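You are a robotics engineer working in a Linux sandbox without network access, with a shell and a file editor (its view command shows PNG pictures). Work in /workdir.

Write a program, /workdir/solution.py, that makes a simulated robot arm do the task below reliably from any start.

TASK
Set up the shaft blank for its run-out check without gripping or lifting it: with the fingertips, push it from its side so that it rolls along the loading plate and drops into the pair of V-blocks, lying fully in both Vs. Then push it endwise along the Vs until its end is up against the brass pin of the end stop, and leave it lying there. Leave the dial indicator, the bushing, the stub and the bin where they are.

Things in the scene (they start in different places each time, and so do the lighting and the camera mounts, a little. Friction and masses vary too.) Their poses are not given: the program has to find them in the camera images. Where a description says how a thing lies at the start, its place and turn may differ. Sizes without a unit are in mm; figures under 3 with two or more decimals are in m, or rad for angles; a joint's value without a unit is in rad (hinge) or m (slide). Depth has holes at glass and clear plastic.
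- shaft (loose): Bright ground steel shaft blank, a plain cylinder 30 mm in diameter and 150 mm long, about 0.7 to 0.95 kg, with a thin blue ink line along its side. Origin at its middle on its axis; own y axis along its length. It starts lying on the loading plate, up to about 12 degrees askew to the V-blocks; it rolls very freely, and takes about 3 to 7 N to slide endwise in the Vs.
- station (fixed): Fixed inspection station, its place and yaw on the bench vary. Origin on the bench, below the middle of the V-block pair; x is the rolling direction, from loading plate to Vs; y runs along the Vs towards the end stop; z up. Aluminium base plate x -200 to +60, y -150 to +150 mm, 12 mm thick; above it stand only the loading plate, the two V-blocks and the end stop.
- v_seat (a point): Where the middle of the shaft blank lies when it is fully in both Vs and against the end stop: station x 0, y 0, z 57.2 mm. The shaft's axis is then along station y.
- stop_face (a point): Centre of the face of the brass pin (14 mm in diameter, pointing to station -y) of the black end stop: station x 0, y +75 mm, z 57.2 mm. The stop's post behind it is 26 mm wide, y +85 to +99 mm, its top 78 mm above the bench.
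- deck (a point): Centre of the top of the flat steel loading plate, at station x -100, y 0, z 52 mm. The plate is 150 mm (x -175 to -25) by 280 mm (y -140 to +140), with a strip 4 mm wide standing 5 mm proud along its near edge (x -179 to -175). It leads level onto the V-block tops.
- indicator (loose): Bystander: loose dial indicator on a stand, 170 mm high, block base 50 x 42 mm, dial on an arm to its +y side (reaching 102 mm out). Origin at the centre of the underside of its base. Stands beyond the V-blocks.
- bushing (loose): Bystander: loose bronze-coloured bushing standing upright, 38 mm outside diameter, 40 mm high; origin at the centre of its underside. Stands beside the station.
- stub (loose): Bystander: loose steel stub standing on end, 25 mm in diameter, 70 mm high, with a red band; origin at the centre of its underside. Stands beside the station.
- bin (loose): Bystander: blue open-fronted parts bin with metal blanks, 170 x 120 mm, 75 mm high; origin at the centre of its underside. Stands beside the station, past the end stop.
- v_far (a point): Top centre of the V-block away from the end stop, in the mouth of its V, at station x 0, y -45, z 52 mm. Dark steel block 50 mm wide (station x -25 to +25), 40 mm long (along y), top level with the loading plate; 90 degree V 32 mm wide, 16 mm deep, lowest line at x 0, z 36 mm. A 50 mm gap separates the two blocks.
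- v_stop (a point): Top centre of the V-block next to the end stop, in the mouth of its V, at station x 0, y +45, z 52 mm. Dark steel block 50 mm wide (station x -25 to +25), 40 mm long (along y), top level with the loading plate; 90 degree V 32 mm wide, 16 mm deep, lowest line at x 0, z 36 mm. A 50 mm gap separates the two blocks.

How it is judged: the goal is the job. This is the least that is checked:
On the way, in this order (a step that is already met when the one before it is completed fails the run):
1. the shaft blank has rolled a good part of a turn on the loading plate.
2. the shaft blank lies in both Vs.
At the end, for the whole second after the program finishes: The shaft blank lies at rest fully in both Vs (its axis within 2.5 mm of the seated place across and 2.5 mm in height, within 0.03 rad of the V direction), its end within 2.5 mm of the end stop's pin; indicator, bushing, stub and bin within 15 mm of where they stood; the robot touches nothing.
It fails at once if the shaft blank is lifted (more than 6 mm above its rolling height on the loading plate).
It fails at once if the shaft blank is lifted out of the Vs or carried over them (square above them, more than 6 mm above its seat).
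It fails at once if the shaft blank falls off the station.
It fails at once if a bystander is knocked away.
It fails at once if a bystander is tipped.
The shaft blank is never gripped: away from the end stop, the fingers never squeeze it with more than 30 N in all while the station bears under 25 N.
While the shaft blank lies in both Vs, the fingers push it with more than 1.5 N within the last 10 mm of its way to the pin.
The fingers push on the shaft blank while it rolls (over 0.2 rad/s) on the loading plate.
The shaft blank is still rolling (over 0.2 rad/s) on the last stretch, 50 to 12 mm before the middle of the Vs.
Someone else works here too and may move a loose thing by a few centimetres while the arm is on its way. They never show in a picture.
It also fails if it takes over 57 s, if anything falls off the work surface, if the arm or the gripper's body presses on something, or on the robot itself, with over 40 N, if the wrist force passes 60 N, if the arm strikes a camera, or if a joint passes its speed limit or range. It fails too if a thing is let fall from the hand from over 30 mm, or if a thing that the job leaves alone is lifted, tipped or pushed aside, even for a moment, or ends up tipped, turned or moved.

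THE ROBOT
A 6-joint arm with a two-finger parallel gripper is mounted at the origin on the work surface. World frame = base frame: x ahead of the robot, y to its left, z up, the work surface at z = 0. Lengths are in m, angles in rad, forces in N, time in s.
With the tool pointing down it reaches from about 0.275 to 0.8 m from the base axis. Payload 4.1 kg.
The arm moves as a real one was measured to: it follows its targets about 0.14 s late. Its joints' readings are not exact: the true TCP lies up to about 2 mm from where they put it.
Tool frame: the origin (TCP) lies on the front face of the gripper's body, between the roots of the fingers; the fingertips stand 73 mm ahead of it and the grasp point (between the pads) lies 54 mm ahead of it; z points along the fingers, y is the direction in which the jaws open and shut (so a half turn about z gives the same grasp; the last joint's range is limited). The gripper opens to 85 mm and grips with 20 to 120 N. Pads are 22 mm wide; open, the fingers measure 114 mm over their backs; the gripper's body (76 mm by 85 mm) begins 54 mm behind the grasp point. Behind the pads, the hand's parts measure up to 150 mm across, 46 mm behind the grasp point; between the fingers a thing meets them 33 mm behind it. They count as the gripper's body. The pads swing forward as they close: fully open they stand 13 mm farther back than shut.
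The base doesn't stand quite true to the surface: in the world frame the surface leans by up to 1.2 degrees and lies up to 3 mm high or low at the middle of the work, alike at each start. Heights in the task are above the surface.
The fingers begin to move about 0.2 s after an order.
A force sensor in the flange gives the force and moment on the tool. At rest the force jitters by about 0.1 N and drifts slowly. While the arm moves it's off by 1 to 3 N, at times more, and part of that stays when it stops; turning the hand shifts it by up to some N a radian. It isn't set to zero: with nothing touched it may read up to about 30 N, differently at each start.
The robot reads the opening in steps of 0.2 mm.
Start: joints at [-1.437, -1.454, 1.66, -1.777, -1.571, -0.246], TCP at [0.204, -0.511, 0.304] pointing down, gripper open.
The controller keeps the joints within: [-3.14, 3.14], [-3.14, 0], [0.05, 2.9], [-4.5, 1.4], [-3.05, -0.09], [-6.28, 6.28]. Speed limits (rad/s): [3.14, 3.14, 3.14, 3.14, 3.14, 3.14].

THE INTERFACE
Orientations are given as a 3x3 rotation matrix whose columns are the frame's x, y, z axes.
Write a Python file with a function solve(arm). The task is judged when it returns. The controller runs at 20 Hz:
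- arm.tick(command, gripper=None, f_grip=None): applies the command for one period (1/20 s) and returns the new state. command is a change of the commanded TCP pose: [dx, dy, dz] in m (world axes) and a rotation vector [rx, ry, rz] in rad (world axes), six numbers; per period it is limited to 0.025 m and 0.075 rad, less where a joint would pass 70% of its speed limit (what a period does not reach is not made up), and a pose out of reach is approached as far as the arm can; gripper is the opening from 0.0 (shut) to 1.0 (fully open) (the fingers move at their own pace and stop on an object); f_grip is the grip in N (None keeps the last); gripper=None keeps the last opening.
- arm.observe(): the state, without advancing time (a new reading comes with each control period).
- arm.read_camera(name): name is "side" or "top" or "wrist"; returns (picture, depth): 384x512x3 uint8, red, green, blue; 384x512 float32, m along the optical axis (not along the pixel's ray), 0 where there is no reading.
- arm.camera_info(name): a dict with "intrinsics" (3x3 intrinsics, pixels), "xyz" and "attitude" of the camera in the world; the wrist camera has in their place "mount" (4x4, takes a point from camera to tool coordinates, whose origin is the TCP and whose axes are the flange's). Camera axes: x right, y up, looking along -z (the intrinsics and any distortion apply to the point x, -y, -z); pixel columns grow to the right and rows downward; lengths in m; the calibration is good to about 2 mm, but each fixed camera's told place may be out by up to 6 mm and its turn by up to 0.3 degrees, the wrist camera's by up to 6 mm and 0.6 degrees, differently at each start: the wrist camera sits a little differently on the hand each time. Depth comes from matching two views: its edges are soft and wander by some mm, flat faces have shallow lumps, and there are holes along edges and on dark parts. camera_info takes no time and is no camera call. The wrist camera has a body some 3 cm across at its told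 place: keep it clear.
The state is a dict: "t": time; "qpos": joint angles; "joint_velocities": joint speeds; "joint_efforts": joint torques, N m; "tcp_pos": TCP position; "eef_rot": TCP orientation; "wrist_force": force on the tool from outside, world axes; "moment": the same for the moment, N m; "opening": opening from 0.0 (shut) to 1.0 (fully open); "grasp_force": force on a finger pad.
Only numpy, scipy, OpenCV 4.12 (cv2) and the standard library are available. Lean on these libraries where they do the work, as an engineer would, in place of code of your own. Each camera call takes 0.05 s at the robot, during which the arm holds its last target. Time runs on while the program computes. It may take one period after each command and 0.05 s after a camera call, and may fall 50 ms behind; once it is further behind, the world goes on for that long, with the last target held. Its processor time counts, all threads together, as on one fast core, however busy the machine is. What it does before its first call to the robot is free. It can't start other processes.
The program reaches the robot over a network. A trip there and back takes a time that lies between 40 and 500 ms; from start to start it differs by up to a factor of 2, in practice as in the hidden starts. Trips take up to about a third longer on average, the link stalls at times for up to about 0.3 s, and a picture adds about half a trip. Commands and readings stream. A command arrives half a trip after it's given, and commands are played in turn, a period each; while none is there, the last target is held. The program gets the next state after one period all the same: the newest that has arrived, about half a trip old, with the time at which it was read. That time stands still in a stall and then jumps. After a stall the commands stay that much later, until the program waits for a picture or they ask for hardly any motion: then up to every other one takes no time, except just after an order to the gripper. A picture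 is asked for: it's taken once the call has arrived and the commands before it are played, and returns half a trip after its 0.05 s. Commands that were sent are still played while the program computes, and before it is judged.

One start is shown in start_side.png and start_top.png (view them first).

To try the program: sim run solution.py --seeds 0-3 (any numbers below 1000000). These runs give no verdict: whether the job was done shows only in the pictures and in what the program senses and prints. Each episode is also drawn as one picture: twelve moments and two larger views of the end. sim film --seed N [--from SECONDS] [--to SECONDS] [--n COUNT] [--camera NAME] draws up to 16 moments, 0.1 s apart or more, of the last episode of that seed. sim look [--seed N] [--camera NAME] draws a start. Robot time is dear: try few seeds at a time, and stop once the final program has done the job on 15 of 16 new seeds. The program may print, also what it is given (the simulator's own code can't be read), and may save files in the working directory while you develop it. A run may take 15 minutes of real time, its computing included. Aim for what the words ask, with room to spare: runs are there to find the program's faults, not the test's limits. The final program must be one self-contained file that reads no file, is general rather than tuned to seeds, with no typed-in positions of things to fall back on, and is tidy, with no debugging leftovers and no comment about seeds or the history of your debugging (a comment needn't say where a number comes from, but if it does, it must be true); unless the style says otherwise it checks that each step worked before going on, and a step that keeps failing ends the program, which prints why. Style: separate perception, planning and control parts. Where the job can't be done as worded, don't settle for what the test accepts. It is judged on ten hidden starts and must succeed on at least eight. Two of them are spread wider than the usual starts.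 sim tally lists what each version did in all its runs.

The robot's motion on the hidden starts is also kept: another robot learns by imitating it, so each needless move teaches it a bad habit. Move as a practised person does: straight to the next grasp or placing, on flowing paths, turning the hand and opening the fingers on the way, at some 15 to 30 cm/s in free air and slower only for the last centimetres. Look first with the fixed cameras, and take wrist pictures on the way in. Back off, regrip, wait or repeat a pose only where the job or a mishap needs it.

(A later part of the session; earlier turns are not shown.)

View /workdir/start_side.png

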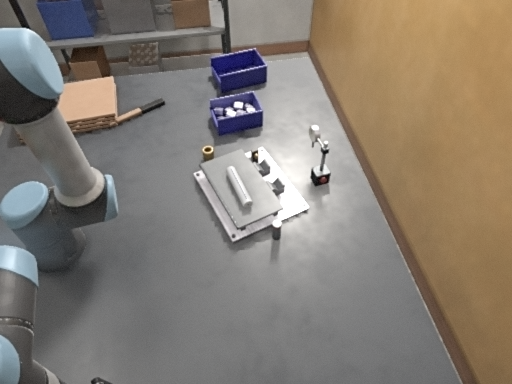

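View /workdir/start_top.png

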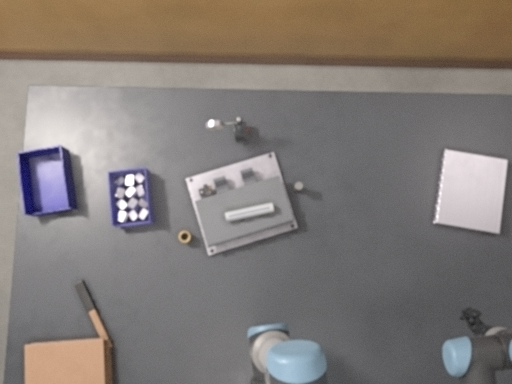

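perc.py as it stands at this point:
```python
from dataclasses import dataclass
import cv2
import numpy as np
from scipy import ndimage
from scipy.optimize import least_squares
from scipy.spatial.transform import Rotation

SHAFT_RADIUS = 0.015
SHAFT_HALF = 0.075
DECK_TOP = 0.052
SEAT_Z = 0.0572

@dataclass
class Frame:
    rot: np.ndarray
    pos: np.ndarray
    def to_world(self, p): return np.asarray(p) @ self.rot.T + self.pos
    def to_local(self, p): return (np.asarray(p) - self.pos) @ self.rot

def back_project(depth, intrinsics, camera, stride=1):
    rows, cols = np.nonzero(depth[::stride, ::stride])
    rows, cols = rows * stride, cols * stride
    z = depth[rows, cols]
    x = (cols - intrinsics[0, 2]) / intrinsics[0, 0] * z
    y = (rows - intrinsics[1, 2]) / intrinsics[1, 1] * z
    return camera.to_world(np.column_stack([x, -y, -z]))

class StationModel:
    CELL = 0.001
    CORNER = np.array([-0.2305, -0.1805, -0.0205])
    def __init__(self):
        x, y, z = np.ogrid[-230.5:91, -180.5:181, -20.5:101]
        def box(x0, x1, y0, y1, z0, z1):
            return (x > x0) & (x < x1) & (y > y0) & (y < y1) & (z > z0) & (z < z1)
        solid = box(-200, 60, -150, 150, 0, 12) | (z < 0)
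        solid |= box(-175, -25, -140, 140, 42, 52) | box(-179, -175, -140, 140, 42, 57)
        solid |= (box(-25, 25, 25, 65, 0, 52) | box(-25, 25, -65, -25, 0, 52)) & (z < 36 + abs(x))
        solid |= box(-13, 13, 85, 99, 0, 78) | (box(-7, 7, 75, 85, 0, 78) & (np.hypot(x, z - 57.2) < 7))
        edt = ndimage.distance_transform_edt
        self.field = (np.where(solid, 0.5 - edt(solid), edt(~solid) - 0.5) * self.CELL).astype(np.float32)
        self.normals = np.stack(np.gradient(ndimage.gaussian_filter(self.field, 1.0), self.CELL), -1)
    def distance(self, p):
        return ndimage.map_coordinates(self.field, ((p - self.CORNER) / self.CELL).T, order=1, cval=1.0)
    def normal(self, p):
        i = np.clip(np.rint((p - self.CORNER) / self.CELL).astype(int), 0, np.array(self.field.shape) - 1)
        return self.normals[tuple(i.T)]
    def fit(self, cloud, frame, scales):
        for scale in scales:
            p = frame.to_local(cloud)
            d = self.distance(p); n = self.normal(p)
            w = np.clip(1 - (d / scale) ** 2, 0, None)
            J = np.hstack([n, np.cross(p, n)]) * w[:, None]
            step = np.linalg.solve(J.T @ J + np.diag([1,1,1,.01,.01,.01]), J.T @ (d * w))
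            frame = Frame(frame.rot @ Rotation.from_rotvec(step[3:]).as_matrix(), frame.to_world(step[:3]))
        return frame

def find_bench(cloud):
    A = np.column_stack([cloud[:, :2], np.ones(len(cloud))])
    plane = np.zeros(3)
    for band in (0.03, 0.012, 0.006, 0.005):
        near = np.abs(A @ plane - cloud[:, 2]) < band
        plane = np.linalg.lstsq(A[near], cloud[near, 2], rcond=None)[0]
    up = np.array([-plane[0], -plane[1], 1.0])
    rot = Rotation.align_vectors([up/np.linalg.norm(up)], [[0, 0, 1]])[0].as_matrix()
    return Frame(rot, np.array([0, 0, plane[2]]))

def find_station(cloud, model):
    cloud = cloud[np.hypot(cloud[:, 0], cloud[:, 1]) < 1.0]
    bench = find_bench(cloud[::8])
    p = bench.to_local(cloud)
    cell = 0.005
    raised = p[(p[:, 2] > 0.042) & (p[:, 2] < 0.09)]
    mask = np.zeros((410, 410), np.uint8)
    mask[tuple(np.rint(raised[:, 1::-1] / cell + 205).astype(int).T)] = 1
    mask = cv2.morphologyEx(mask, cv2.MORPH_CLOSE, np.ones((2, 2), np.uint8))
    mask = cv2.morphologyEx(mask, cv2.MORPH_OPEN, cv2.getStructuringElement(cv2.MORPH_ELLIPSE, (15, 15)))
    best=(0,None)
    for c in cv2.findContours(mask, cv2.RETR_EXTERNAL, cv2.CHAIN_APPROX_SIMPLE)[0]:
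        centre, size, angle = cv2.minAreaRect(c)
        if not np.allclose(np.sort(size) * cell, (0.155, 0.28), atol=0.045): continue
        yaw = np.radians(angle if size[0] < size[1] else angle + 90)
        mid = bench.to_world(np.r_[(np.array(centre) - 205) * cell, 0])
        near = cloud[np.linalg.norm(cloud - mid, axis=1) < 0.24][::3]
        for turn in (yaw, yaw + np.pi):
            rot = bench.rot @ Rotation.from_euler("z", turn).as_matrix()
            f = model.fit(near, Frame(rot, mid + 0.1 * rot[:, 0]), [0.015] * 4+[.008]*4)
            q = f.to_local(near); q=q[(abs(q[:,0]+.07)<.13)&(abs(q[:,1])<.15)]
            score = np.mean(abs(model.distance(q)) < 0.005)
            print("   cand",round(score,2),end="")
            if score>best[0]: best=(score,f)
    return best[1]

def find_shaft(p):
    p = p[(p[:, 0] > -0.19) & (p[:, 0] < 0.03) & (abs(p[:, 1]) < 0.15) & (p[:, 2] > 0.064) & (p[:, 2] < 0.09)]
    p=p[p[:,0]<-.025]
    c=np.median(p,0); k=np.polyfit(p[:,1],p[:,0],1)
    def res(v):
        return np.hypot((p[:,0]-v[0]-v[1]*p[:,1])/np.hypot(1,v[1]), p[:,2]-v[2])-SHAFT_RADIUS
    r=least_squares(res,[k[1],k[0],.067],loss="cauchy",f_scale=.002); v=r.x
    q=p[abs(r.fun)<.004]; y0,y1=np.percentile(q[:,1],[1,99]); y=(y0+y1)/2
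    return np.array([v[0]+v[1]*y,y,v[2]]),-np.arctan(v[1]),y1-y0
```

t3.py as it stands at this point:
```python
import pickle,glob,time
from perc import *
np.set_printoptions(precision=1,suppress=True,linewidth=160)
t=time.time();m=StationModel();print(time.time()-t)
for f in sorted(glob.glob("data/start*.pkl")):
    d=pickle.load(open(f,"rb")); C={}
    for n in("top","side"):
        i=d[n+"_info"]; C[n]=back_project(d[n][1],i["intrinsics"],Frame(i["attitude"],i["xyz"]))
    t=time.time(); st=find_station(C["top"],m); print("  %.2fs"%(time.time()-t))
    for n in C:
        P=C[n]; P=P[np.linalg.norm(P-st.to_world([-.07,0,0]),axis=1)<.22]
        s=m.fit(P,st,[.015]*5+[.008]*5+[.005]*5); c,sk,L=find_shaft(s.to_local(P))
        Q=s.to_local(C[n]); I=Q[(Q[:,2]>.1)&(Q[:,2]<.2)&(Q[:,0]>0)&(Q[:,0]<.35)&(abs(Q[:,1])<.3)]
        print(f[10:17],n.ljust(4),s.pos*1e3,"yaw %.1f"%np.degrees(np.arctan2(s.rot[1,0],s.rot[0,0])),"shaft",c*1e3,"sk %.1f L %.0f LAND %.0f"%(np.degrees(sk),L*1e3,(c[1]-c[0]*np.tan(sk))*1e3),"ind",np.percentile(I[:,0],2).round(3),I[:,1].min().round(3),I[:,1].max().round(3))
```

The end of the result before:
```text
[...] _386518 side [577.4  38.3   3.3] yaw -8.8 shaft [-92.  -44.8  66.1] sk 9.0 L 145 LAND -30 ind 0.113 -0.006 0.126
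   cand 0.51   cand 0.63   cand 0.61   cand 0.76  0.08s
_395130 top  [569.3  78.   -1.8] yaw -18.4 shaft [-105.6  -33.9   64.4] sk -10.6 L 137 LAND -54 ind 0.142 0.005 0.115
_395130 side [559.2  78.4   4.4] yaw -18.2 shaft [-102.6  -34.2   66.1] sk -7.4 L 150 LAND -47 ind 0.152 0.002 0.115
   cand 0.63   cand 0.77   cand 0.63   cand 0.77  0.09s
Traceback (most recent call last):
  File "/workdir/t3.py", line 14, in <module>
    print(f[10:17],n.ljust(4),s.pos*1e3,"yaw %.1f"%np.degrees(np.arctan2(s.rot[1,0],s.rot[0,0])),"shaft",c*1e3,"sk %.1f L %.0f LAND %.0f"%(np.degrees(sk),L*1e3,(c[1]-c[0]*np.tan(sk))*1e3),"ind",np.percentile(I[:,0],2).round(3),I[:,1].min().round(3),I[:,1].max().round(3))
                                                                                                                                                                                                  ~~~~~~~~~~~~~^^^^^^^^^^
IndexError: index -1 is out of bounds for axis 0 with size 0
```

```bash
cd /workdir; python3 - <<'E'
s=open("perc.py").read()
s=s.replace("""            score = np.mean(abs(model.distance(q)) < 0.005)
            print("   cand",round(score,2),end="")
""","""            ok = abs(model.distance(q)) < 0.005
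            parts=[(q[:,0]<-.03)&(q[:,0]>-.17), q[:,0]>.03, (abs(q[:,0])<.02)&(abs(abs(q[:,1])-.045)<.015)]
            score = min(ok[k].sum()/max(k.sum(),10) for k in parts)
            if VERB: print("   cand",round(score,2),end="")
""").replace("SHAFT_RADIUS = ","VERB=False\nSHAFT_RADIUS = ",1)
open("perc.py","w").write(s)
E
sed -i 's/^np.set_print/import perc; perc.VERB=True\nnp.set_print/' t3.py; python3 t3.py | tail -36
cat perc.py > exp.py; cat >> exp.py <<'E'
np.set_printoptions(precision=2,suppress=True,linewidth=160)
TRIALS=[(.065,.05,0),(.065,.10,0),(.065,.025,0),(.065,.05,8),(.065,.05,15),(.065,.15,0),(.065,.05,22),(.045,.05,15)]
def solve(arm):
    m=StationModel()
    def pic(n,stride=1):
        im,dep=arm.read_camera(n); s=arm.observe(); i=arm.camera_info(n)
        if n=="wrist":
            M=i["mount"]; return back_project(dep,i["intrinsics"],Frame(s["eef_rot"]@M[:3,:3],s["eef_rot"]@(M[:3,3]+off)+s["tcp_pos"]),stride)
        return back_project(dep,i["intrinsics"],Frame(i["attitude"],i["xyz"]))
    off=np.zeros(3); s=arm.observe(); cur=[s["tcp_pos"].copy(),s["eef_rot"].copy()]
    T=(pic("wrist")-s["tcp_pos"])@s["eef_rot"]; T=T[(T[:,2]<.055)&(T[:,2]>.012)]
    a=T[T[:,2]>.03]; yl,yr=np.percentile(a[a[:,1]>.03,1],25),np.percentile(a[a[:,1]<-.03,1],75)
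    off[1]=-(yl+yr)/2; off[0]=.011-np.percentile(a[:,0],85); T=T+off
    b=T[(abs(abs(T[:,1])-.046)<.002)&(T[:,0]<.007)&(T[:,0]>0)&(T[:,2]<.03)]; off[2]=.0225-np.median(b[:,2])
    st=find_station(pic("top"),m)
    def go(tip,T,tilt=0,sg=1,lin=False,yaw=0):
        Rt=st.rot@Rotation.from_euler("ZY",[yaw,sg*np.radians(tilt)]).as_matrix()@np.diag([1,-1,-1]); p=st.to_world(tip)-Rt@[.011*sg,0,.073]
        p0,R0=cur; rv=Rotation.from_matrix(Rt@R0.T).as_rotvec(); N=int(T*20); l=0; F=[]
        for k in range(1,N+1):
            u=k/N; u=u if lin else u*u*(3-2*u)
            s=arm.tick(np.r_[(p-p0)*(u-l),rv*(u-l)],gripper=0); l=u; F.append(s["wrist_force"]@st.rot)
        cur[:]=p,Rt; return np.array(F)
    def wait(n): return np.array([arm.tick(np.zeros(6))["wrist_force"]@st.rot for _ in range(n)])
    def look():
        nonlocal st
        wait(6); P=pic("wrist",2); P=P[st.to_local(P)[:,2]<.095]; st=m.fit(P[::5],st,[.015]*4+[.006]*4+[.003]*3); return find_shaft(st.to_local(P))
    go([-.08,-.02,.17],3); c,sk,L=look(); print(c*1e3,np.degrees(sk),L)
    for d,v,al in TRIALS:
        sg=1 if c[0]<-.088 else -1
        fw=np.array([np.cos(sk),np.sin(sk),0]); ax=np.array([-np.sin(sk),np.cos(sk),0])
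        side=np.sign(sk)*sg
        p=c+ax*d*side-sg*fw*.022; p[2]=.059
        go(p+[0,0,.04],.8,al,sg,yaw=sk); go(p,.6,al,sg,yaw=sk); f0=wait(6)[-2:].mean(0)
        q=p+sg*fw*.042; F=np.vstack([go(q,.042/v+.01,al,sg,True,sk),wait(7)])-f0
        go(q-sg*fw*.006+[0,0,.04],.4,al,sg,yaw=sk); go([-.08,-.02,.17],.8); c2,sk2,L=look()
        k=len(F)//2
        print("d",d,"v",v,"al",al,"sg",sg,"| moved",(c2-c)*1e3,"skew %.1f -> %.1f"%(np.degrees(sk),np.degrees(sk2)),"Fmid",F[k:k+4].mean(0),"max",abs(F).max(0))
        c,sk=c2,sk2
E
sim run exp.py --seeds 5; sim run exp.py --seeds 9
```

```text
   cand 0.0   cand 0.0   cand 0.12   cand 0.76  0.08s
_395130 top  [569.3  78.   -1.8] yaw -18.4 shaft [-105.6  -33.9   64.4] sk -10.6 L 137 LAND -54 ind 0.142 0.005 0.115
_395130 side [559.2  78.4   4.4] yaw -18.2 shaft [-102.6  -34.2   66.1] sk -7.4 L 150 LAND -47 ind 0.152 0.002 0.115
   cand 0.0   cand 0.0   cand 0.2   cand 0.7  0.06s
_396270 top  [508.4  42.7  -4.8] yaw -23.8 shaft [-78.7 -27.8  62.2] sk 4.0 L 146 LAND -22 ind 0.124 -0.098 0.013
_396270 side [506.2  48.9   2.7] yaw -23.7 shaft [-77.  -27.2  66.3] sk 1.0 L 145 LAND -26 ind 0.123 -0.097 0.023
   cand 0.0   cand 0.0   cand 0.2   cand 0.71  0.06s
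_398437 top  [493.4 119.2   4.7] yaw -22.7 shaft [-93.1 -19.1  63.6] sk -6.9 L 139 LAND -30 ind 0.141 -0.048 0.061
_398437 side [485.6 121.8   2.1] yaw -22.2 shaft [-91.6 -20.3  65.2] sk -5.6 L 150 LAND -29 ind 0.141 -0.05 0.096
   cand 0.0   cand 0.0   cand 0.77   cand 0.22  0.07s
_406728 top  [ 501.7 -125.4    6.2] yaw 20.5 shaft [-88.9 -24.7  62.7] sk 5.4 L 139 LAND -16 ind 0.14 -0.031 0.072
_406728 side [ 504.2 -128.8   -1. ] yaw 20.6 shaft [-92.1 -28.1  66.3] sk 5.7 L 149 LAND -19 ind 0.138 -0.036 0.106
   cand 0.2   cand 0.76  0.04s
_407357 top  [614.7 103.    4.1] yaw -23.5 shaft [-91.5 -12.2  66.5] sk -10.7 L 137 LAND -29 ind 0.144 -0.02 0.084
_407357 side [604.1  98.2  -3.6] yaw -23.5 shaft [-91.6 -16.6  66.4] sk -7.3 L 145 LAND -28 ind 0.142 -0.025 0.121
   cand 0.0   cand 0.0   cand 0.77   cand 0.27  0.07s
_407515 top  [516.3 128.7   1.9] yaw 16.5 shaft [-81.5 -34.6  65.1] sk -0.6 L 143 LAND -36 ind 0.125 -0.042 0.059
_407515 side [515.7 123.8   3. ] yaw 16.5 shaft [-82.8 -31.1  66. ] sk -4.9 L 146 LAND -38 ind 0.125 -0.049 0.115
   cand 0.0   cand 0.0   cand 0.78   cand 0.27  0.09s
_408014 top  [615.2 -27.7   3.2] yaw 1.9 shaft [-103.7  -38.4   65.6] sk 10.7 L 135 LAND -19 ind 0.14 -0.058 0.052
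_408014 side [619.  -23.3  -1.9] yaw 1.4 shaft [-101.8  -42.1   64. ] sk 10.9 L 146 LAND -23 ind 0.143 -0.052 0.095
   cand 0.22   cand 0.76  0.04s
_409158 top  [610.9 134.6  -2.2] yaw -23.9 shaft [-106.6  -22.4   64.2] sk -1.8 L 139 LAND -26 ind 0.135 0.01 0.121
_409158 side [608.3 128.2   4.7] yaw -24.9 shaft [-105.7  -18.    65. ] sk 0.8 L 153 LAND -17 ind 0.129 0.008 0.144
   cand 0.0   cand 0.0   cand 0.26   cand 0.76  0.07s
_409930 top  [636.8 170.9   3.2] yaw -13.7 shaft [-118.6  -18.5   63. ] sk -12.1 L 141 LAND -44 ind 0.136 0.024 0.131
_409930 side [625.3 166.    7.2] yaw -13.8 shaft [-116.5  -15.6   64.6] sk -10.9 L 148 LAND -38 ind 0.134 0.019 0.156
   cand 0.0   cand 0.0   cand 0.12   cand 0.76  0.07s
_412476 top  [ 580.3 -145.6    0.1] yaw -20.3 shaft [-99.1 -38.3  63.7] sk 5.6 L 138 LAND -29 ind 0.132 0.012 0.117
_412476 side [ 577.9 -137.1    1.1] yaw -20.1 shaft [-95.1 -39.7  66.2] sk 7.3 L 144 LAND -28 ind 0.139 0.013 0.119
   cand 0.0   cand 0.0   cand 0.22   cand 0.76  0.07s
_412663 top  [ 611.2 -149.8    5.8] yaw -6.3 shaft [-79.5 -21.8  63.2] sk -4.7 L 139 LAND -28 ind 0.12 -0.099 0.009
_412663 side [ 615.6 -139.4   -1.7] yaw -7.4 shaft [-76.2 -27.   65.7] sk -4.6 L 146 LAND -33 ind 0.126 -0.096 0.031
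   cand 0.0   cand 0.0   cand 0.21   cand 0.74  0.07s
_413531 top  [ 686.  -126.4   -2.7] yaw -7.1 shaft [-111.7  -29.1   62.2] sk 4.3 L 141 LAND -21 ind 0.136 -0.113 -0.002
_413531 side [ 690.5 -134.4    2.6] yaw -7.7 shaft [-110.2  -31.9   65.9] sk 3.5 L 145 LAND -25 ind 0.137 -0.108 0.025
seed 5: ran (41.95 s, 0.05 s of it while the program computed)
  peaks (forces smoothed over 0.04 s; joint_speed as a share of its limit): {'wrist_N': 44.38, 'joint_speed': 0.32}
  printed:
    [-117.99  -32.3    66.92] -10.229853679229834 0.14397300487254117
    d 0.065 v 0.05 al 0 sg 1 | moved [34.17 -5.62 -0.21] skew -10.2 -> -9.6 Fmid [-0.81  0.25  0.08] max [4.76 1.03 2.91]
    d 0.065 v 0.1 al 0 sg -1 | moved [-46.21   5.57   0.08] skew -9.6 -> -6.7 Fmid [ 2.86 -0.65  1.83] max [5.27 1.41 3.93]
    d 0.065 v 0.025 al 0 sg 1 | moved [33.22 -3.42 -0.12] skew -6.7 -> -6.7 Fmid [-1.29  0.33  0.33] max [5.   0.85 2.94]
    d 0.065 v 0.05 al 8 sg 1 | moved [34.89 -2.7   0.02] skew -6.7 -> -4.9 Fmid [-1.18 -0.02  0.84] max [6.43 1.65 5.39]
    d 0.065 v 0.05 al 15 sg -1 | moved [-16.04   0.13  -0.07] skew -4.9 -> 14.7 Fmid [ 9.04 -0.53 10.43] max [ 9.9   1.39 11.57]
    d 0.065 v 0.15 al 0 sg -1 | moved [-57.45  -7.21   0.22] skew 14.7 -> 6.2 Fmid [1.17 0.7  1.71] max [5.09 1.71 3.58]
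    d 0.065 v 0.05 al 22 sg 1 | moved [12.   -1.74 -0.05] skew 6.2 -> -19.5 Fmid [-13.33  -0.76  19.02] max [14.12  2.16 20.85]
    d 0.045 v 0.05 al 15 sg 1 | moved [28.48 -5.35 -0.05] skew -19.5 -> -8.2 Fmid [-20.73   4.15  27.63] max [29.64  9.84 38.93]
seed 5 drawn, picture: /workdir/pics/film_27_5.png
1 run
seed 9: stopped at 33.35 s: the force at the wrist passed 60 N (33.35 s, 0.05 s of it while the program computed)
  peaks (forces smoothed over 0.04 s; joint_speed as a share of its limit): {'wrist_N': 60.74, 'joint_speed': 0.22}
  printed:
    [-88.11 -15.8   66.67] 9.53707057677355 0.14399728863541295
    d 0.065 v 0.05 al 0 sg 1 | moved [38.06  5.71 -0.09] skew 9.5 -> 9.1 Fmid [-1.63 -0.35  0.5 ] max [6.34 1.33 4.23]
    d 0.065 v 0.1 al 0 sg -1 | moved [-49.31  -5.14  -0.  ] skew 9.1 -> 5.8 Fmid [2.66 0.96 1.9 ] max [7.57 2.02 4.59]
    d 0.065 v 0.025 al 0 sg 1 | moved [36.34  3.74  0.05] skew 5.8 -> 5.7 Fmid [-1.85 -0.5   1.05] max [6.37 0.89 4.91]
    d 0.065 v 0.05 al 8 sg -1 | moved [-29.98   0.3    0.09] skew 5.7 -> -1.7 Fmid [7.32 1.52 6.15] max [11.18  1.79 11.08]
    d 0.065 v 0.05 al 15 sg 1 | moved [14.42  0.78 -0.06] skew -1.7 -> 20.2 Fmid [-13.79   0.12  15.93] max [14.6   1.39 18.13]
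    d 0.065 v 0.15 al 0 sg -1 | moved [-49.93 -11.55  -0.13] skew 20.2 -> 12.2 Fmid [1.5  0.57 2.62] max [6.25 2.4  5.93]
seed 9 drawn, picture: /workdir/pics/film_28_9.png
1 run
```

```bash
cd /workdir; cat > solution.py <<'E'
"""Roll a shaft blank into a pair of V-blocks, then push it endwise up to the end stop.

Perception fits a model of the station, and a cylinder, to depth pictures. Planning turns
those into waypoints for the fingertips. Control streams smoothed paths under a force guard.
Lengths are in m and, unless named otherwise, in the station's frame.
"""
from dataclasses import dataclass

import cv2
import numpy as np
from scipy import ndimage
from scipy.optimize import least_squares
from scipy.spatial.transform import Rotation

# Shaft and station.
SHAFT_RADIUS = 0.015
SHAFT_HALF_LENGTH = 0.075
DECK_CENTRE = np.array([-0.100, 0.0, 0.052])
DECK_SIZE = (0.150, 0.280)
DECK_Z = DECK_CENTRE[2]
SEAT_Z = 0.0572
PIN_Y = 0.075

# Hand, in the tool frame.
OPEN, SHUT = 1.0, 0.0
TIP_REACH = {OPEN: 0.060, SHUT: 0.073}
PAD_HALF_WIDTH = 0.011
PAD_LENGTH = 0.0375
PAD_SPREAD = 0.046          # from the hand's middle to the middle of an open pad
FINGER_THICKNESS = 0.0145

PERIOD = 0.05


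class StepFailed(Exception):
    """A step could not be completed; the message says why."""


@dataclass
class Frame:
    rot: np.ndarray
    pos: np.ndarray

    def to_world(self, points):
        return np.asarray(points) @ self.rot.T + self.pos

    def to_local(self, points):
        return (np.asarray(points) - self.pos) @ self.rot


# ---------------------------------------------------------------- perception

@dataclass
class Shaft:
    centre: np.ndarray
    axis: np.ndarray        # unit vector, towards the end stop

    @property
    def skew(self):
        """Angle from station x to the direction in which the shaft rolls."""
        return np.arctan2(-self.axis[0], self.axis[1])

    @property
    def seated(self):
        return (abs(self.centre[0]) < 0.002 and abs(self.centre[2] - SEAT_Z) < 0.002
                and np.hypot(self.axis[0], self.axis[2]) < 0.025)

    @property
    def gap_to_pin(self):
        return PIN_Y - SHAFT_HALF_LENGTH - self.centre[1]


class StationModel:
    """Signed distance field of the station and the bench under it, on a 1 mm grid."""

    CELL = 0.001

    def __init__(self):
        x, y, z = np.ogrid[-230.5:91, -180.5:181, -20.5:101]
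        self.corner = np.array([x.min(), y.min(), z.min()]) * self.CELL

        def box(x0, x1, y0, y1, z0, z1):
            return (x > x0) & (x < x1) & (y > y0) & (y < y1) & (z > z0) & (z < z1)

        base = box(-200, 60, -150, 150, 0, 12) | (z < 0)
        deck = box(-175, -25, -140, 140, 42, 52) | box(-179, -175, -140, 140, 42, 57)
        blocks = (box(-25, 25, 25, 65, 0, 52) | box(-25, 25, -65, -25, 0, 52)) & (z < 36 + abs(x))
        pin = (y > 75) & (y < 85) & (np.hypot(x, z - 57.2) < 7)
        solid = base | deck | blocks | pin | box(-13, 13, 85, 99, 0, 78)
        edt = ndimage.distance_transform_edt
        cells = np.where(solid, 0.5 - edt(solid), edt(~solid) - 0.5).astype(np.float32)
        self.field = cells * self.CELL
        self.normals = np.stack(np.gradient(ndimage.gaussian_filter(cells, 1.0)), axis=-1)

    def distance(self, points):
        index = (points - self.corner) / self.CELL
        return ndimage.map_coordinates(self.field, index.T, order=1, cval=1.0)

    def normal(self, points):
        index = ((points - self.corner) / self.CELL).round().astype(int)
        return self.normals[tuple(np.clip(index, 0, np.array(self.field.shape) - 1).T)]

    def fit(self, cloud, station, bands):
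        """Refine the station's frame: one robust Gauss-Newton step per inlier band."""
        damping = np.diag([1, 1, 1, 0.01, 0.01, 0.01])
        for band in bands:
            points = station.to_local(cloud)
            distance, normal = self.distance(points), self.normal(points)
            weight = np.clip(1 - (distance / band) ** 2, 0, None)
            jac = np.hstack([normal, np.cross(points, normal)]) * weight[:, None]
            step = np.linalg.solve(jac.T @ jac + damping, jac.T @ (distance * weight))
            station = Frame(station.rot @ Rotation.from_rotvec(step[3:]).as_matrix(),
                            station.to_world(step[:3]))
        return station

    def agreement(self, points):
        """Share of the points that lie on the model, in the part of the station that fits worst."""
        x, y = points[:, 0], np.abs(points[:, 1])
        on_model = np.abs(self.distance(points)) < 0.005
        parts = [(x > -0.17) & (x < -0.03) & (y < 0.14),
                 (x > 0.03) & (x < 0.06) & (y < 0.15),
                 (np.abs(x) < 0.02) & (y > 0.03) & (y < 0.06)]
        return min(on_model[part].sum() / max(part.sum(), 10) for part in parts)


def back_project(depth, intrinsics, stride=1):
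    """Depth picture to points in the camera's frame."""
    rows, cols = np.multiply(np.nonzero(depth[::stride, ::stride]), stride)
    z = depth[rows, cols]
    x = (cols - intrinsics[0, 2]) / intrinsics[0, 0] * z
    y = (rows - intrinsics[1, 2]) / intrinsics[1, 1] * z
    return np.column_stack([x, -y, -z])


def thin(points, count):
    return points[::max(1, len(points) // count)]


def find_bench(cloud):
    """Frame whose xy plane is the work surface."""
    design = np.column_stack([cloud[:, :2], np.ones(len(cloud))])
    plane = np.zeros(3)
    for band in (0.03, 0.012, 0.006, 0.005):
        near = np.abs(design @ plane - cloud[:, 2]) < band
        plane = np.linalg.lstsq(design[near], cloud[near, 2], rcond=None)[0]
    return Frame(Rotation.from_rotvec([plane[1], -plane[0], 0]).as_matrix(), np.array([0, 0, plane[2]]))


def find_station(cloud, model):
    """Try the model, both ways round, on every raised patch of about the loading plate's size."""
    cell, reach = 0.005, 1.0
    cloud = cloud[np.hypot(cloud[:, 0], cloud[:, 1]) < reach - 0.02]
    bench = find_bench(thin(cloud, 10000))
    points = bench.to_local(cloud)
    raised = points[(points[:, 2] > DECK_Z - 0.01) & (points[:, 2] < DECK_Z + 0.04)]
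    mask = np.zeros((round(2 * reach / cell),) * 2, np.uint8)
    mask[tuple(((raised[:, 1::-1] + reach) / cell).round().astype(int).T)] = 1
    mask = cv2.morphologyEx(mask, cv2.MORPH_CLOSE, np.ones((3, 3), np.uint8))
    mask = cv2.morphologyEx(mask, cv2.MORPH_OPEN, cv2.getStructuringElement(cv2.MORPH_ELLIPSE, (17, 17)))

    best, best_score = None, 0.5
    for contour in cv2.findContours(mask, cv2.RETR_EXTERNAL, cv2.CHAIN_APPROX_SIMPLE)[0]:
        centre, size, angle = cv2.minAreaRect(contour)
        if not np.allclose(np.sort(size) * cell, DECK_SIZE, atol=0.06):
            continue
        middle = bench.to_world([*(np.array(centre) * cell - reach), 0])
        near = thin(cloud[np.linalg.norm(cloud - middle, axis=1) < 0.24], 5000)
        yaw = angle if size[0] < size[1] else angle + 90
        for turn in (yaw, yaw + 180):
            rot = bench.rot @ Rotation.from_euler("z", turn, degrees=True).as_matrix()
            guess = Frame(rot, middle - DECK_CENTRE[0] * rot[:, 0])
            station = model.fit(near, guess, [0.015] * 5 + [0.008] * 4)
            score = model.agreement(station.to_local(near))
            if score > best_score:
                best, best_score = station, score
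    return best


def find_shaft(points, model):
    """Fit the cylinder to the largest thing that lies on the station; None if there is none."""
    low, high = np.array([-0.18, -0.16, DECK_Z + 0.009]), np.array([0.04, 0.16, DECK_Z + 0.04])
    points = points[np.all((points > low) & (points < high), axis=1)]
    points = points[model.distance(points) > 0.005]
    if len(points) < 60:
        return None
    cells = tuple(((points - low)[:, :2] / 0.005).astype(int).T)
    mask = np.zeros((45, 65), bool)
    mask[cells] = True
    labels = ndimage.label(mask)[0][cells]
    points = points[labels == np.bincount(labels).argmax()]
    mean = points.mean(axis=0)

    def axis_of(params):
        direction = np.array([params[2], 1.0, params[3]])
        return np.array([params[0], mean[1], params[1]]), direction / np.linalg.norm(direction)

    def off_surface(params, sample):
        origin, axis = axis_of(params)
        return np.linalg.norm(np.cross(sample - origin, axis), axis=1) - SHAFT_RADIUS

    guess = [mean[0], mean[2] - 0.011, np.polyfit(points[:, 1], points[:, 0], 1)[0], 0.0]
    params = least_squares(off_surface, guess, args=(thin(points, 600),), loss="cauchy",
                           f_scale=0.001, x_scale=[1, 1, 20, 20], max_nfev=25).x
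    origin, axis = axis_of(params)
    on_surface = np.abs(off_surface(params, points)) < 0.003
    if on_surface.mean() < 0.5:
        return None
    near_end, far_end = np.percentile((points[on_surface] - origin) @ axis, [0.2, 99.8])
    length = far_end - near_end
    if not 0.05 < length < 0.17:
        return None
    # With the hand turned along the shaft, its far end is outside the wrist camera's view.
    middle = (near_end + far_end) / 2 if length > 0.135 else near_end + SHAFT_HALF_LENGTH
    return Shaft(origin + middle * axis, axis)


def wrist_camera_offset(points):
    """Shift that puts the open pads, as seen in the tool frame, where they are known to be."""
    points = points[(np.abs(points[:, 0]) < 0.025) & (np.abs(np.abs(points[:, 1]) - PAD_SPREAD) < 0.02)]
    pads = points[(points[:, 2] > 0.030) & (points[:, 2] < 0.052)]
    left, right = pads[pads[:, 1] > 0, 1], pads[pads[:, 1] < 0, 1]
    if min(len(left), len(right)) < 100:
        raise StepFailed("the wrist camera does not see the finger pads")
    dx = PAD_HALF_WIDTH - np.percentile(pads[:, 0], 85)                 # front edges
    dy = -(np.percentile(left, 25) + np.percentile(right, 75)) / 2      # inner faces
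    x, y, z = (points + [dx, dy, 0]).T
    root_z = TIP_REACH[OPEN] - PAD_LENGTH
    roots = z[(x > 0) & (x < 0.008) & (np.abs(np.abs(y) - PAD_SPREAD) < 0.002) & (np.abs(z - root_z) < 0.008)]
    return np.array([dx, dy, root_z - np.median(roots) if len(roots) >= 10 else 0.0])


class Perception:
    """Keeps the latest estimates of the station's frame and of the shaft in it."""

    def __init__(self):
        self.model = StationModel()
        self.camera_offset = None
        self.station = None
        self.shaft = None

    def survey(self, arm):
        """First estimate, from a fixed camera."""
        for name in ("top", "side", "top"):
            info = arm.camera_info(name)
            camera = Frame(info["attitude"], info["xyz"])
            cloud = camera.to_world(back_project(arm.read_camera(name)[1], info["intrinsics"]))
            self.station = find_station(cloud, self.model)
            if self.station is not None:
                self.shaft = find_shaft(self.station.to_local(cloud), self.model)
                if self.shaft is not None:
                    return
        raise StepFailed("the fixed cameras do not show the station with the shaft on it")

    def inspect(self, arm):
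        """Close look with the wrist camera. The first one needs the fingers open."""
        info = arm.camera_info("wrist")
        mount = Frame(info["mount"][:3, :3], info["mount"][:3, 3])
        for _ in range(3):
            depth = arm.read_camera("wrist")[1]
            state = arm.observe()
            if self.camera_offset is None:
                self.camera_offset = wrist_camera_offset(mount.to_world(back_project(depth, info["intrinsics"])))
            seen = mount.to_world(back_project(depth, info["intrinsics"], stride=2)) + self.camera_offset
            on_hand = (seen[:, 0] < PAD_HALF_WIDTH + 0.003) & (seen[:, 2] < TIP_REACH[SHUT] + 0.003)
            cloud = Frame(state["eef_rot"], state["tcp_pos"]).to_world(seen[~on_hand])
            station = self.model.fit(thin(cloud, 6000), self.station, [0.014] * 4 + [0.006] * 4 + [0.003] * 4)
            shaft = find_shaft(station.to_local(cloud), self.model)
            if shaft is not None:
                self.station, self.shaft = station, shaft
                return
        raise StepFailed("the wrist camera does not show the shaft on the station")


# ------------------------------------------------------------------ planning

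FREE_SPEED = 0.28
NEAR_SPEED = 0.16
ROLL_SPEED = 0.10
SLIDE_SPEED = 0.05
CREEP_SPEED = 0.008

LOOK_Z = DECK_Z + 0.075             # fingertip height for a look at the whole plate
CLEAR_Z = DECK_Z + 0.045            # passes over the shaft
ROLL_Z = DECK_Z + 0.010             # under the shaft's axis, over the plate's strip
SHIFT_Z = DECK_Z + 0.021            # meets the shaft's end, passes over the stub
SLIDE_Z = SEAT_Z - 0.008

# Where along the Vs the shaft's middle may drop in: clear of the pin, and into both blocks.
LANDING_AIM = (-0.032, -0.016)
LANDING_LIMITS = (-0.042, -0.008)
MAX_STEER = np.radians(10)
MIN_ROLLING_RUN = 0.070
ROLL_LEAN = np.radians(-3)          # tips ahead: the pads' friction hardly brakes the roll
STEER_LEAN = np.radians(6)          # tips behind: the pushed end skids and the shaft swings round


@dataclass
class Waypoint:
    tcp: Frame
    speed: float        # on the way to it


def hand_at(station, tip, speed, opening, yaw=0.0, lean=0.0):
    """Waypoint that puts the front edge of the fingertips at `tip`, facing along `yaw`."""
    rot = station.rot @ Rotation.from_euler("ZYX", [yaw, lean, np.pi]).as_matrix()
    return Waypoint(Frame(rot, station.to_world(tip) - rot @ [PAD_HALF_WIDTH, 0, TIP_REACH[opening]]), speed)


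def at_height(point, z):
    return np.array([point[0], point[1], z])


def landing(shaft, heading):
    """Station y at which the shaft's middle reaches the Vs if it rolls along `heading`."""
    return shaft.centre[1] - shaft.centre[0] * np.tan(heading)


def choose_heading(shaft):
    """Direction to roll in: the shaft's own, unless it has to be steered towards the Vs."""
    run = max(-shaft.centre[0], 0.01)
    aims = np.arctan((np.array(LANDING_AIM) - shaft.centre[1]) / run)
    limit = np.clip((run - MIN_ROLLING_RUN) / SHAFT_HALF_LENGTH, 0, MAX_STEER)
    return shaft.skew + np.clip(np.clip(shaft.skew, *aims) - shaft.skew, -limit, limit)


def can_roll_home(shaft):
    return LANDING_LIMITS[0] < landing(shaft, choose_heading(shaft)) < LANDING_LIMITS[1]


def look_pose(station, shaft):
    tip = at_height(shaft.centre - [0.04, 0, 0], LOOK_Z)
    return hand_at(station, tip, FREE_SPEED, OPEN, choose_heading(shaft))


def plan_approach(start, station, shaft):
    """Across the bench, high and well away from the robot's base, and down to the look pose."""
    goal = look_pose(station, shaft)
    via = start.pos + 0.65 * (goal.tcp.pos - start.pos)
    via[:2] *= max(1.0, 0.38 / np.hypot(*via[:2]))
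    via[2] = max(via[2], start.pos[2] - 0.04)
    turn = Rotation.from_matrix(goal.tcp.rot @ start.rot.T) ** 0.7
    return [Waypoint(Frame(turn.as_matrix() @ start.rot, via), FREE_SPEED), goal]


def plan_roll(station, shaft):
    """One stroke with the open fingers: down behind the shaft and on to the mouth of the Vs.

    To steer, the finger that meets the shaft first does so near its trailing end, and swings
    it round until the other finger bears as well.
    """
    heading = choose_heading(shaft)
    steer = heading - shaft.skew
    effort = min(abs(steer) / np.radians(5), 1.0)
    lean = ROLL_LEAN + effort * (STEER_LEAN - ROLL_LEAN)
    ahead = np.array([np.cos(heading), np.sin(heading), 0])
    along = np.array([-ahead[1], ahead[0], 0])
    sideways = -np.sign(steer) * effort * 0.016
    swing = (PAD_SPREAD + abs(sideways)) * abs(np.tan(steer))
    touch = at_height(shaft.centre + sideways * along - (SHAFT_RADIUS + swing) * ahead, ROLL_Z)
    mouth = touch + ahead * (-SHAFT_RADIUS - 0.005 - touch[0]) / ahead[0]
    run = (mouth - touch) @ ahead
    swung = touch + min(2 * swing + 0.005, 0.4 * run) * ahead
    return [hand_at(station, at_height(touch - 0.022 * ahead, ROLL_Z + 0.015), NEAR_SPEED, OPEN, heading, lean),
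            hand_at(station, touch - 0.018 * ahead, ROLL_SPEED, OPEN, heading, lean),
            hand_at(station, swung, ROLL_SPEED, OPEN, heading, lean),
            hand_at(station, touch + 0.75 * run * ahead, ROLL_SPEED, OPEN, heading, ROLL_LEAN),
            hand_at(station, mouth, SLIDE_SPEED, OPEN, 0.0, ROLL_LEAN)]


def plan_shift(station, shaft):
    """Slide the shaft endwise on the plate to where rolling takes it into both Vs."""
    shift = (np.mean(LANDING_AIM) - landing(shaft, shaft.skew)) * np.cos(shaft.skew)
    way = np.sign(shift) * shaft.axis
    front = PAD_HALF_WIDTH * np.cross(shaft.axis, [0, 0, 1])
    touch = shaft.centre + front - (SHAFT_HALF_LENGTH + FINGER_THICKNESS / 2) * way
    stops = [(touch - 0.016 * way, LOOK_Z - 0.015, NEAR_SPEED),
             (touch - 0.014 * way, SHIFT_Z, ROLL_SPEED),
             (touch + abs(shift) * way, SHIFT_Z, SLIDE_SPEED),
             (touch + (abs(shift) - 0.008) * way, SHIFT_Z, SLIDE_SPEED),
             (touch + (abs(shift) - 0.008) * way, LOOK_Z - 0.015, NEAR_SPEED)]
    return [hand_at(station, at_height(tip, z), speed, SHUT, shaft.skew) for tip, z, speed in stops]


def facing_pin(station, y, z, speed):
    """Waypoint with the shut fingertips in line with the Vs, their edges towards the pin."""
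    return hand_at(station, [0, y, z], speed, SHUT, np.pi / 2)


def plan_round_to_end(station, shaft):
    """From the end of the roll, over the shaft's free end and down behind it."""
    end = shaft.centre[1] - SHAFT_HALF_LENGTH
    over = SEAT_Z + SHAFT_RADIUS + 0.018
    return [hand_at(station, [-0.026, shaft.centre[1] - 0.015, over], NEAR_SPEED, SHUT, 0.1),
            hand_at(station, [0, end - 0.014, over], NEAR_SPEED, SHUT, np.pi / 2 - 0.15),
            facing_pin(station, end - 0.016, SLIDE_Z, ROLL_SPEED)]


def plan_slide(station, shaft):
    """Push the shaft along the Vs, the last millimetres slowly and aimed a little past the pin."""
    home = PIN_Y - 2 * SHAFT_HALF_LENGTH
    return [facing_pin(station, home - 0.003, SLIDE_Z, SLIDE_SPEED),
            facing_pin(station, home + 0.005, SLIDE_Z, CREEP_SPEED)]


def plan_withdraw(station, tcp):
    """Back off from the shaft's end and rise clear."""
    y = station.to_local(tcp.pos)[1] + PAD_HALF_WIDTH
    return [facing_pin(station, y - 0.010, SLIDE_Z + 0.002, ROLL_SPEED),
            facing_pin(station, y - 0.014, CLEAR_Z + 0.015, NEAR_SPEED)]


# ------------------------------------------------------------------- control

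TURN_SPEED = 1.3
COLLISION_FORCE = 30.0
PIN_FORCE = 13.0


def sample_path(start, waypoints, blend):
    """Poses one period apart along the waypoints, with corners and ends smoothed over `blend` s."""
    turns = Rotation.from_matrix([point.tcp.rot @ start.rot.T for point in waypoints]).as_rotvec()
    knots = np.vstack([np.r_[start.pos, 0, 0, 0], np.hstack([[point.tcp.pos for point in waypoints], turns])])
    legs = np.diff(knots, axis=0)
    durations = np.maximum(np.linalg.norm(legs[:, :3], axis=1) / [point.speed for point in waypoints],
                           np.linalg.norm(legs[:, 3:], axis=1) / TURN_SPEED)
    knot_times = np.r_[0, np.cumsum(durations)]
    times = np.arange(PERIOD - blend / 2, knot_times[-1] + blend / 2, PERIOD)
    window = np.hanning(21)
    spread = times[:, None] + np.linspace(-blend / 2, blend / 2, len(window))
    path = np.column_stack([np.interp(spread, knot_times, column) @ window / window.sum() for column in knots.T])
    return [Frame(Rotation.from_rotvec(row[3:]).as_matrix() @ start.rot, row[:3]) for row in path]


class Controller:
    """Streams paths to the arm and keeps track of the commanded pose."""

    def __init__(self, arm):
        self.arm = arm
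        state = arm.observe()
        self.target = Frame(state["eef_rot"], state["tcp_pos"])

    def step(self, pose, opening=None):
        turn = Rotation.from_matrix(pose.rot @ self.target.rot.T).as_rotvec()
        state = self.arm.tick(np.r_[pose.pos - self.target.pos, turn], gripper=opening)
        self.target = pose
        return state

    def follow(self, waypoints, opening=None, blend=0.35, until=None):
        """Run along the waypoints. Returns True if cut short by `until(state)`."""
        rest_force = self.arm.observe()["wrist_force"]
        for pose in sample_path(self.target, waypoints, blend):
            state = self.step(pose, opening)
            opening = None
            if np.linalg.norm(state["wrist_force"] - rest_force) > COLLISION_FORCE:
                raise StepFailed("the hand met something that does not give way")
            if until is not None and until(state):
                return True
        return False


# ---------------------------------------------------------------------- task

def roll_into_vs(arm, sight, hand):
    for _ in range(4):
        sight.inspect(arm)
        if can_roll_home(sight.shaft):
            hand.follow(plan_roll(sight.station, sight.shaft), blend=0.3)
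            for _ in range(4):
                hand.step(hand.target)
            sight.inspect(arm)
            if sight.shaft.seated:
                return
        else:
            hand.follow(plan_shift(sight.station, sight.shaft), SHUT)
        hand.follow([look_pose(sight.station, sight.shaft)], OPEN)
    raise StepFailed("the shaft does not settle in both Vs")


def push_to_pin(arm, sight, hand):
    station = sight.station
    hand.follow(plan_round_to_end(station, sight.shaft), SHUT)
    rest = arm.observe()["wrist_force"]
    hand.follow(plan_slide(station, sight.shaft), blend=0.2,
                until=lambda state: (rest - state["wrist_force"]) @ station.rot[:, 1] > PIN_FORCE)
    hand.follow(plan_withdraw(station, hand.target), blend=0.25)
    sight.inspect(arm)


def solve(arm):
    sight = Perception()
    hand = Controller(arm)
    try:
        sight.survey(arm)
        hand.follow(plan_approach(hand.target, sight.station, sight.shaft), blend=0.8)
        roll_into_vs(arm, sight, hand)
        push_to_pin(arm, sight, hand)
    except StepFailed as reason:
        print(f"Stopped: {reason}.")
E
cat > devtail.py <<'E'

# ---- dev logging
import pickle as _pk
_solve=solve
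class _Log:
    def __init__(s,a): s.a=a; s.ticks=[]; s.pics=[]; s.marks=[]
    def tick(s,c,gripper=None,f_grip=None):
        st=s.a.tick(c,gripper=gripper,f_grip=f_grip); s.ticks.append(dict(st,cmd=np.array(c))); return st
    def observe(s): return s.a.observe()
    def camera_info(s,n): return s.a.camera_info(n)
    def read_camera(s,n):
        r=s.a.read_camera(n); s.pics.append((n,r[0],r[1],s.a.camera_info(n),s.a.observe())); return r
def solve(arm):
    np.set_printoptions(precision=1,suppress=True,linewidth=170)
    L=_Log(arm); S={}
    for nm in ("survey","inspect"):
        def mk(f,nm):
            def g(self,a):
                f(self,a); sh=self.shaft; S["st"]=self.station; S["off"]=self.camera_offset; h=choose_heading(sh)
                L.marks.append((len(L.ticks),self.station.rot,self.station.pos,sh.centre,sh.axis))
                print("%s t=%.2f st"%(nm,a.observe()["t"]),self.station.pos*1e3,"yaw %.1f"%np.degrees(np.arctan2(self.station.rot[1,0],self.station.rot[0,0])),"shaft",sh.centre*1e3,"skew %.1f pitch %.1f"%(np.degrees(sh.skew),np.degrees(sh.axis[2])),
                  "SEATED" if sh.seated else "nat %.0f head %.1f land %.0f"%(landing(sh,sh.skew)*1e3,np.degrees(h),landing(sh,h)*1e3))
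            return g
        setattr(Perception,nm,mk(getattr(Perception,nm),nm))
    try: _solve(L)
    finally:
        k="%d"%(arm.camera_info("top")["xyz"][0]*1e6); print("log",k,"off",None if S.get("off") is None else S["off"]*1e3)
        _pk.dump(dict(ticks=L.ticks,pics=L.pics,marks=L.marks,off=S.get("off")),open("data/run_%s.pkl"%k,"wb"))
E
cat solution.py devtail.py > dev.py; sim run dev.py --seeds 5; sim run dev.py --seeds 9;  sim run dev.py --seeds 20
```

```text
seed 5: ran (12.62 s, 0.12 s of it while the program computed)
  peaks (forces smoothed over 0.04 s; joint_speed as a share of its limit): {'wrist_N': 27.78, 'joint_speed': 0.46}
  printed:
    survey t=0.12 st [542.1  55.3   1.6] yaw -12.4 shaft [-116.1  -29.8   64. ] skew -12.4 pitch 0.3 nat -55 head -2.4 land -35
    inspect t=3.39 st [544.   56.7  -0.1] yaw -13.3 shaft [-117.4  -32.1   66.8] skew -10.3 pitch 0.1 nat -53 head -0.3 land -33
    inspect t=6.17 st [545.1  57.    1.1] yaw -13.2 shaft [ -0.3 -41.7  56.9] skew -0.0 pitch 0.0 SEATED
    inspect t=11.28 st [547.   56.6   7.5] yaw -13.9 shaft [-1.   0.9 56.9] skew 0.6 pitch 0.0 SEATED
    log 385480 off [-4.1 -2.5 -2.8]
seed 5 drawn, picture: /workdir/pics/film_29_5.png
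1 run
seed 9: ran (10.99 s, 0.11 s of it while the program computed)
  peaks (forces smoothed over 0.04 s; joint_speed as a share of its limit): {'wrist_N': 20.65, 'joint_speed': 0.43}
  printed:
    survey t=0.23 st [652.2 -73.4  -4.5] yaw 15.9 shaft [-89.4 -18.8  63.4] skew 9.7 pitch 2.4 nat -4 head 1.8 land -16
    inspect t=2.99 st [646.8 -72.9  -1.1] yaw 15.4 shaft [-88.2 -16.1  66.7] skew 9.6 pitch 0.1 nat -1 head 0.1 land -16
    inspect t=5.36 st [644.9 -73.   -1. ] yaw 15.2 shaft [-0.2 -7.8 56.9] skew -0.1 pitch -0.0 SEATED
    inspect t=9.66 st [646.1 -71.9   5. ] yaw 15.1 shaft [-0.2  1.2 57. ] skew 0.0 pitch 0.0 SEATED
    log 385994 off [-0.3 -3.4  2.1]
seed 9 drawn, picture: /workdir/pics/film_30_9.png
1 run
seed 20: ran (11.81 s, 0.11 s of it while the program computed)
  peaks (forces smoothed over 0.04 s; joint_speed as a share of its limit): {'wrist_N': 22.42, 'joint_speed': 0.44}
  printed:
    survey t=0.25 st [615.1 -27.6   3.7] yaw 1.8 shaft [-103.9  -40.2   63.4] skew 9.3 pitch 1.9 nat -23 head 9.3 land -23
    inspect t=3.14 st [616.8 -29.7  -2.1] yaw 1.0 shaft [-101.9  -28.4   66.6] skew 10.9 pitch 0.0 nat -9 head 6.9 land -16
    inspect t=5.72 st [616.  -19.4  -0.2] yaw 0.6 shaft [  0.1 -26.5  56.9] skew -0.1 pitch -0.0 SEATED
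    inspect t=10.47 st [617.5 -20.9   5.7] yaw 0.7 shaft [-0.2  1.4 56.9] skew 0.0 pitch 0.1 SEATED
    log 408014 off [-0.8 -1.4  2.7]
seed 20 drawn, picture: /workdir/pics/film_31_20.png
1 run
```

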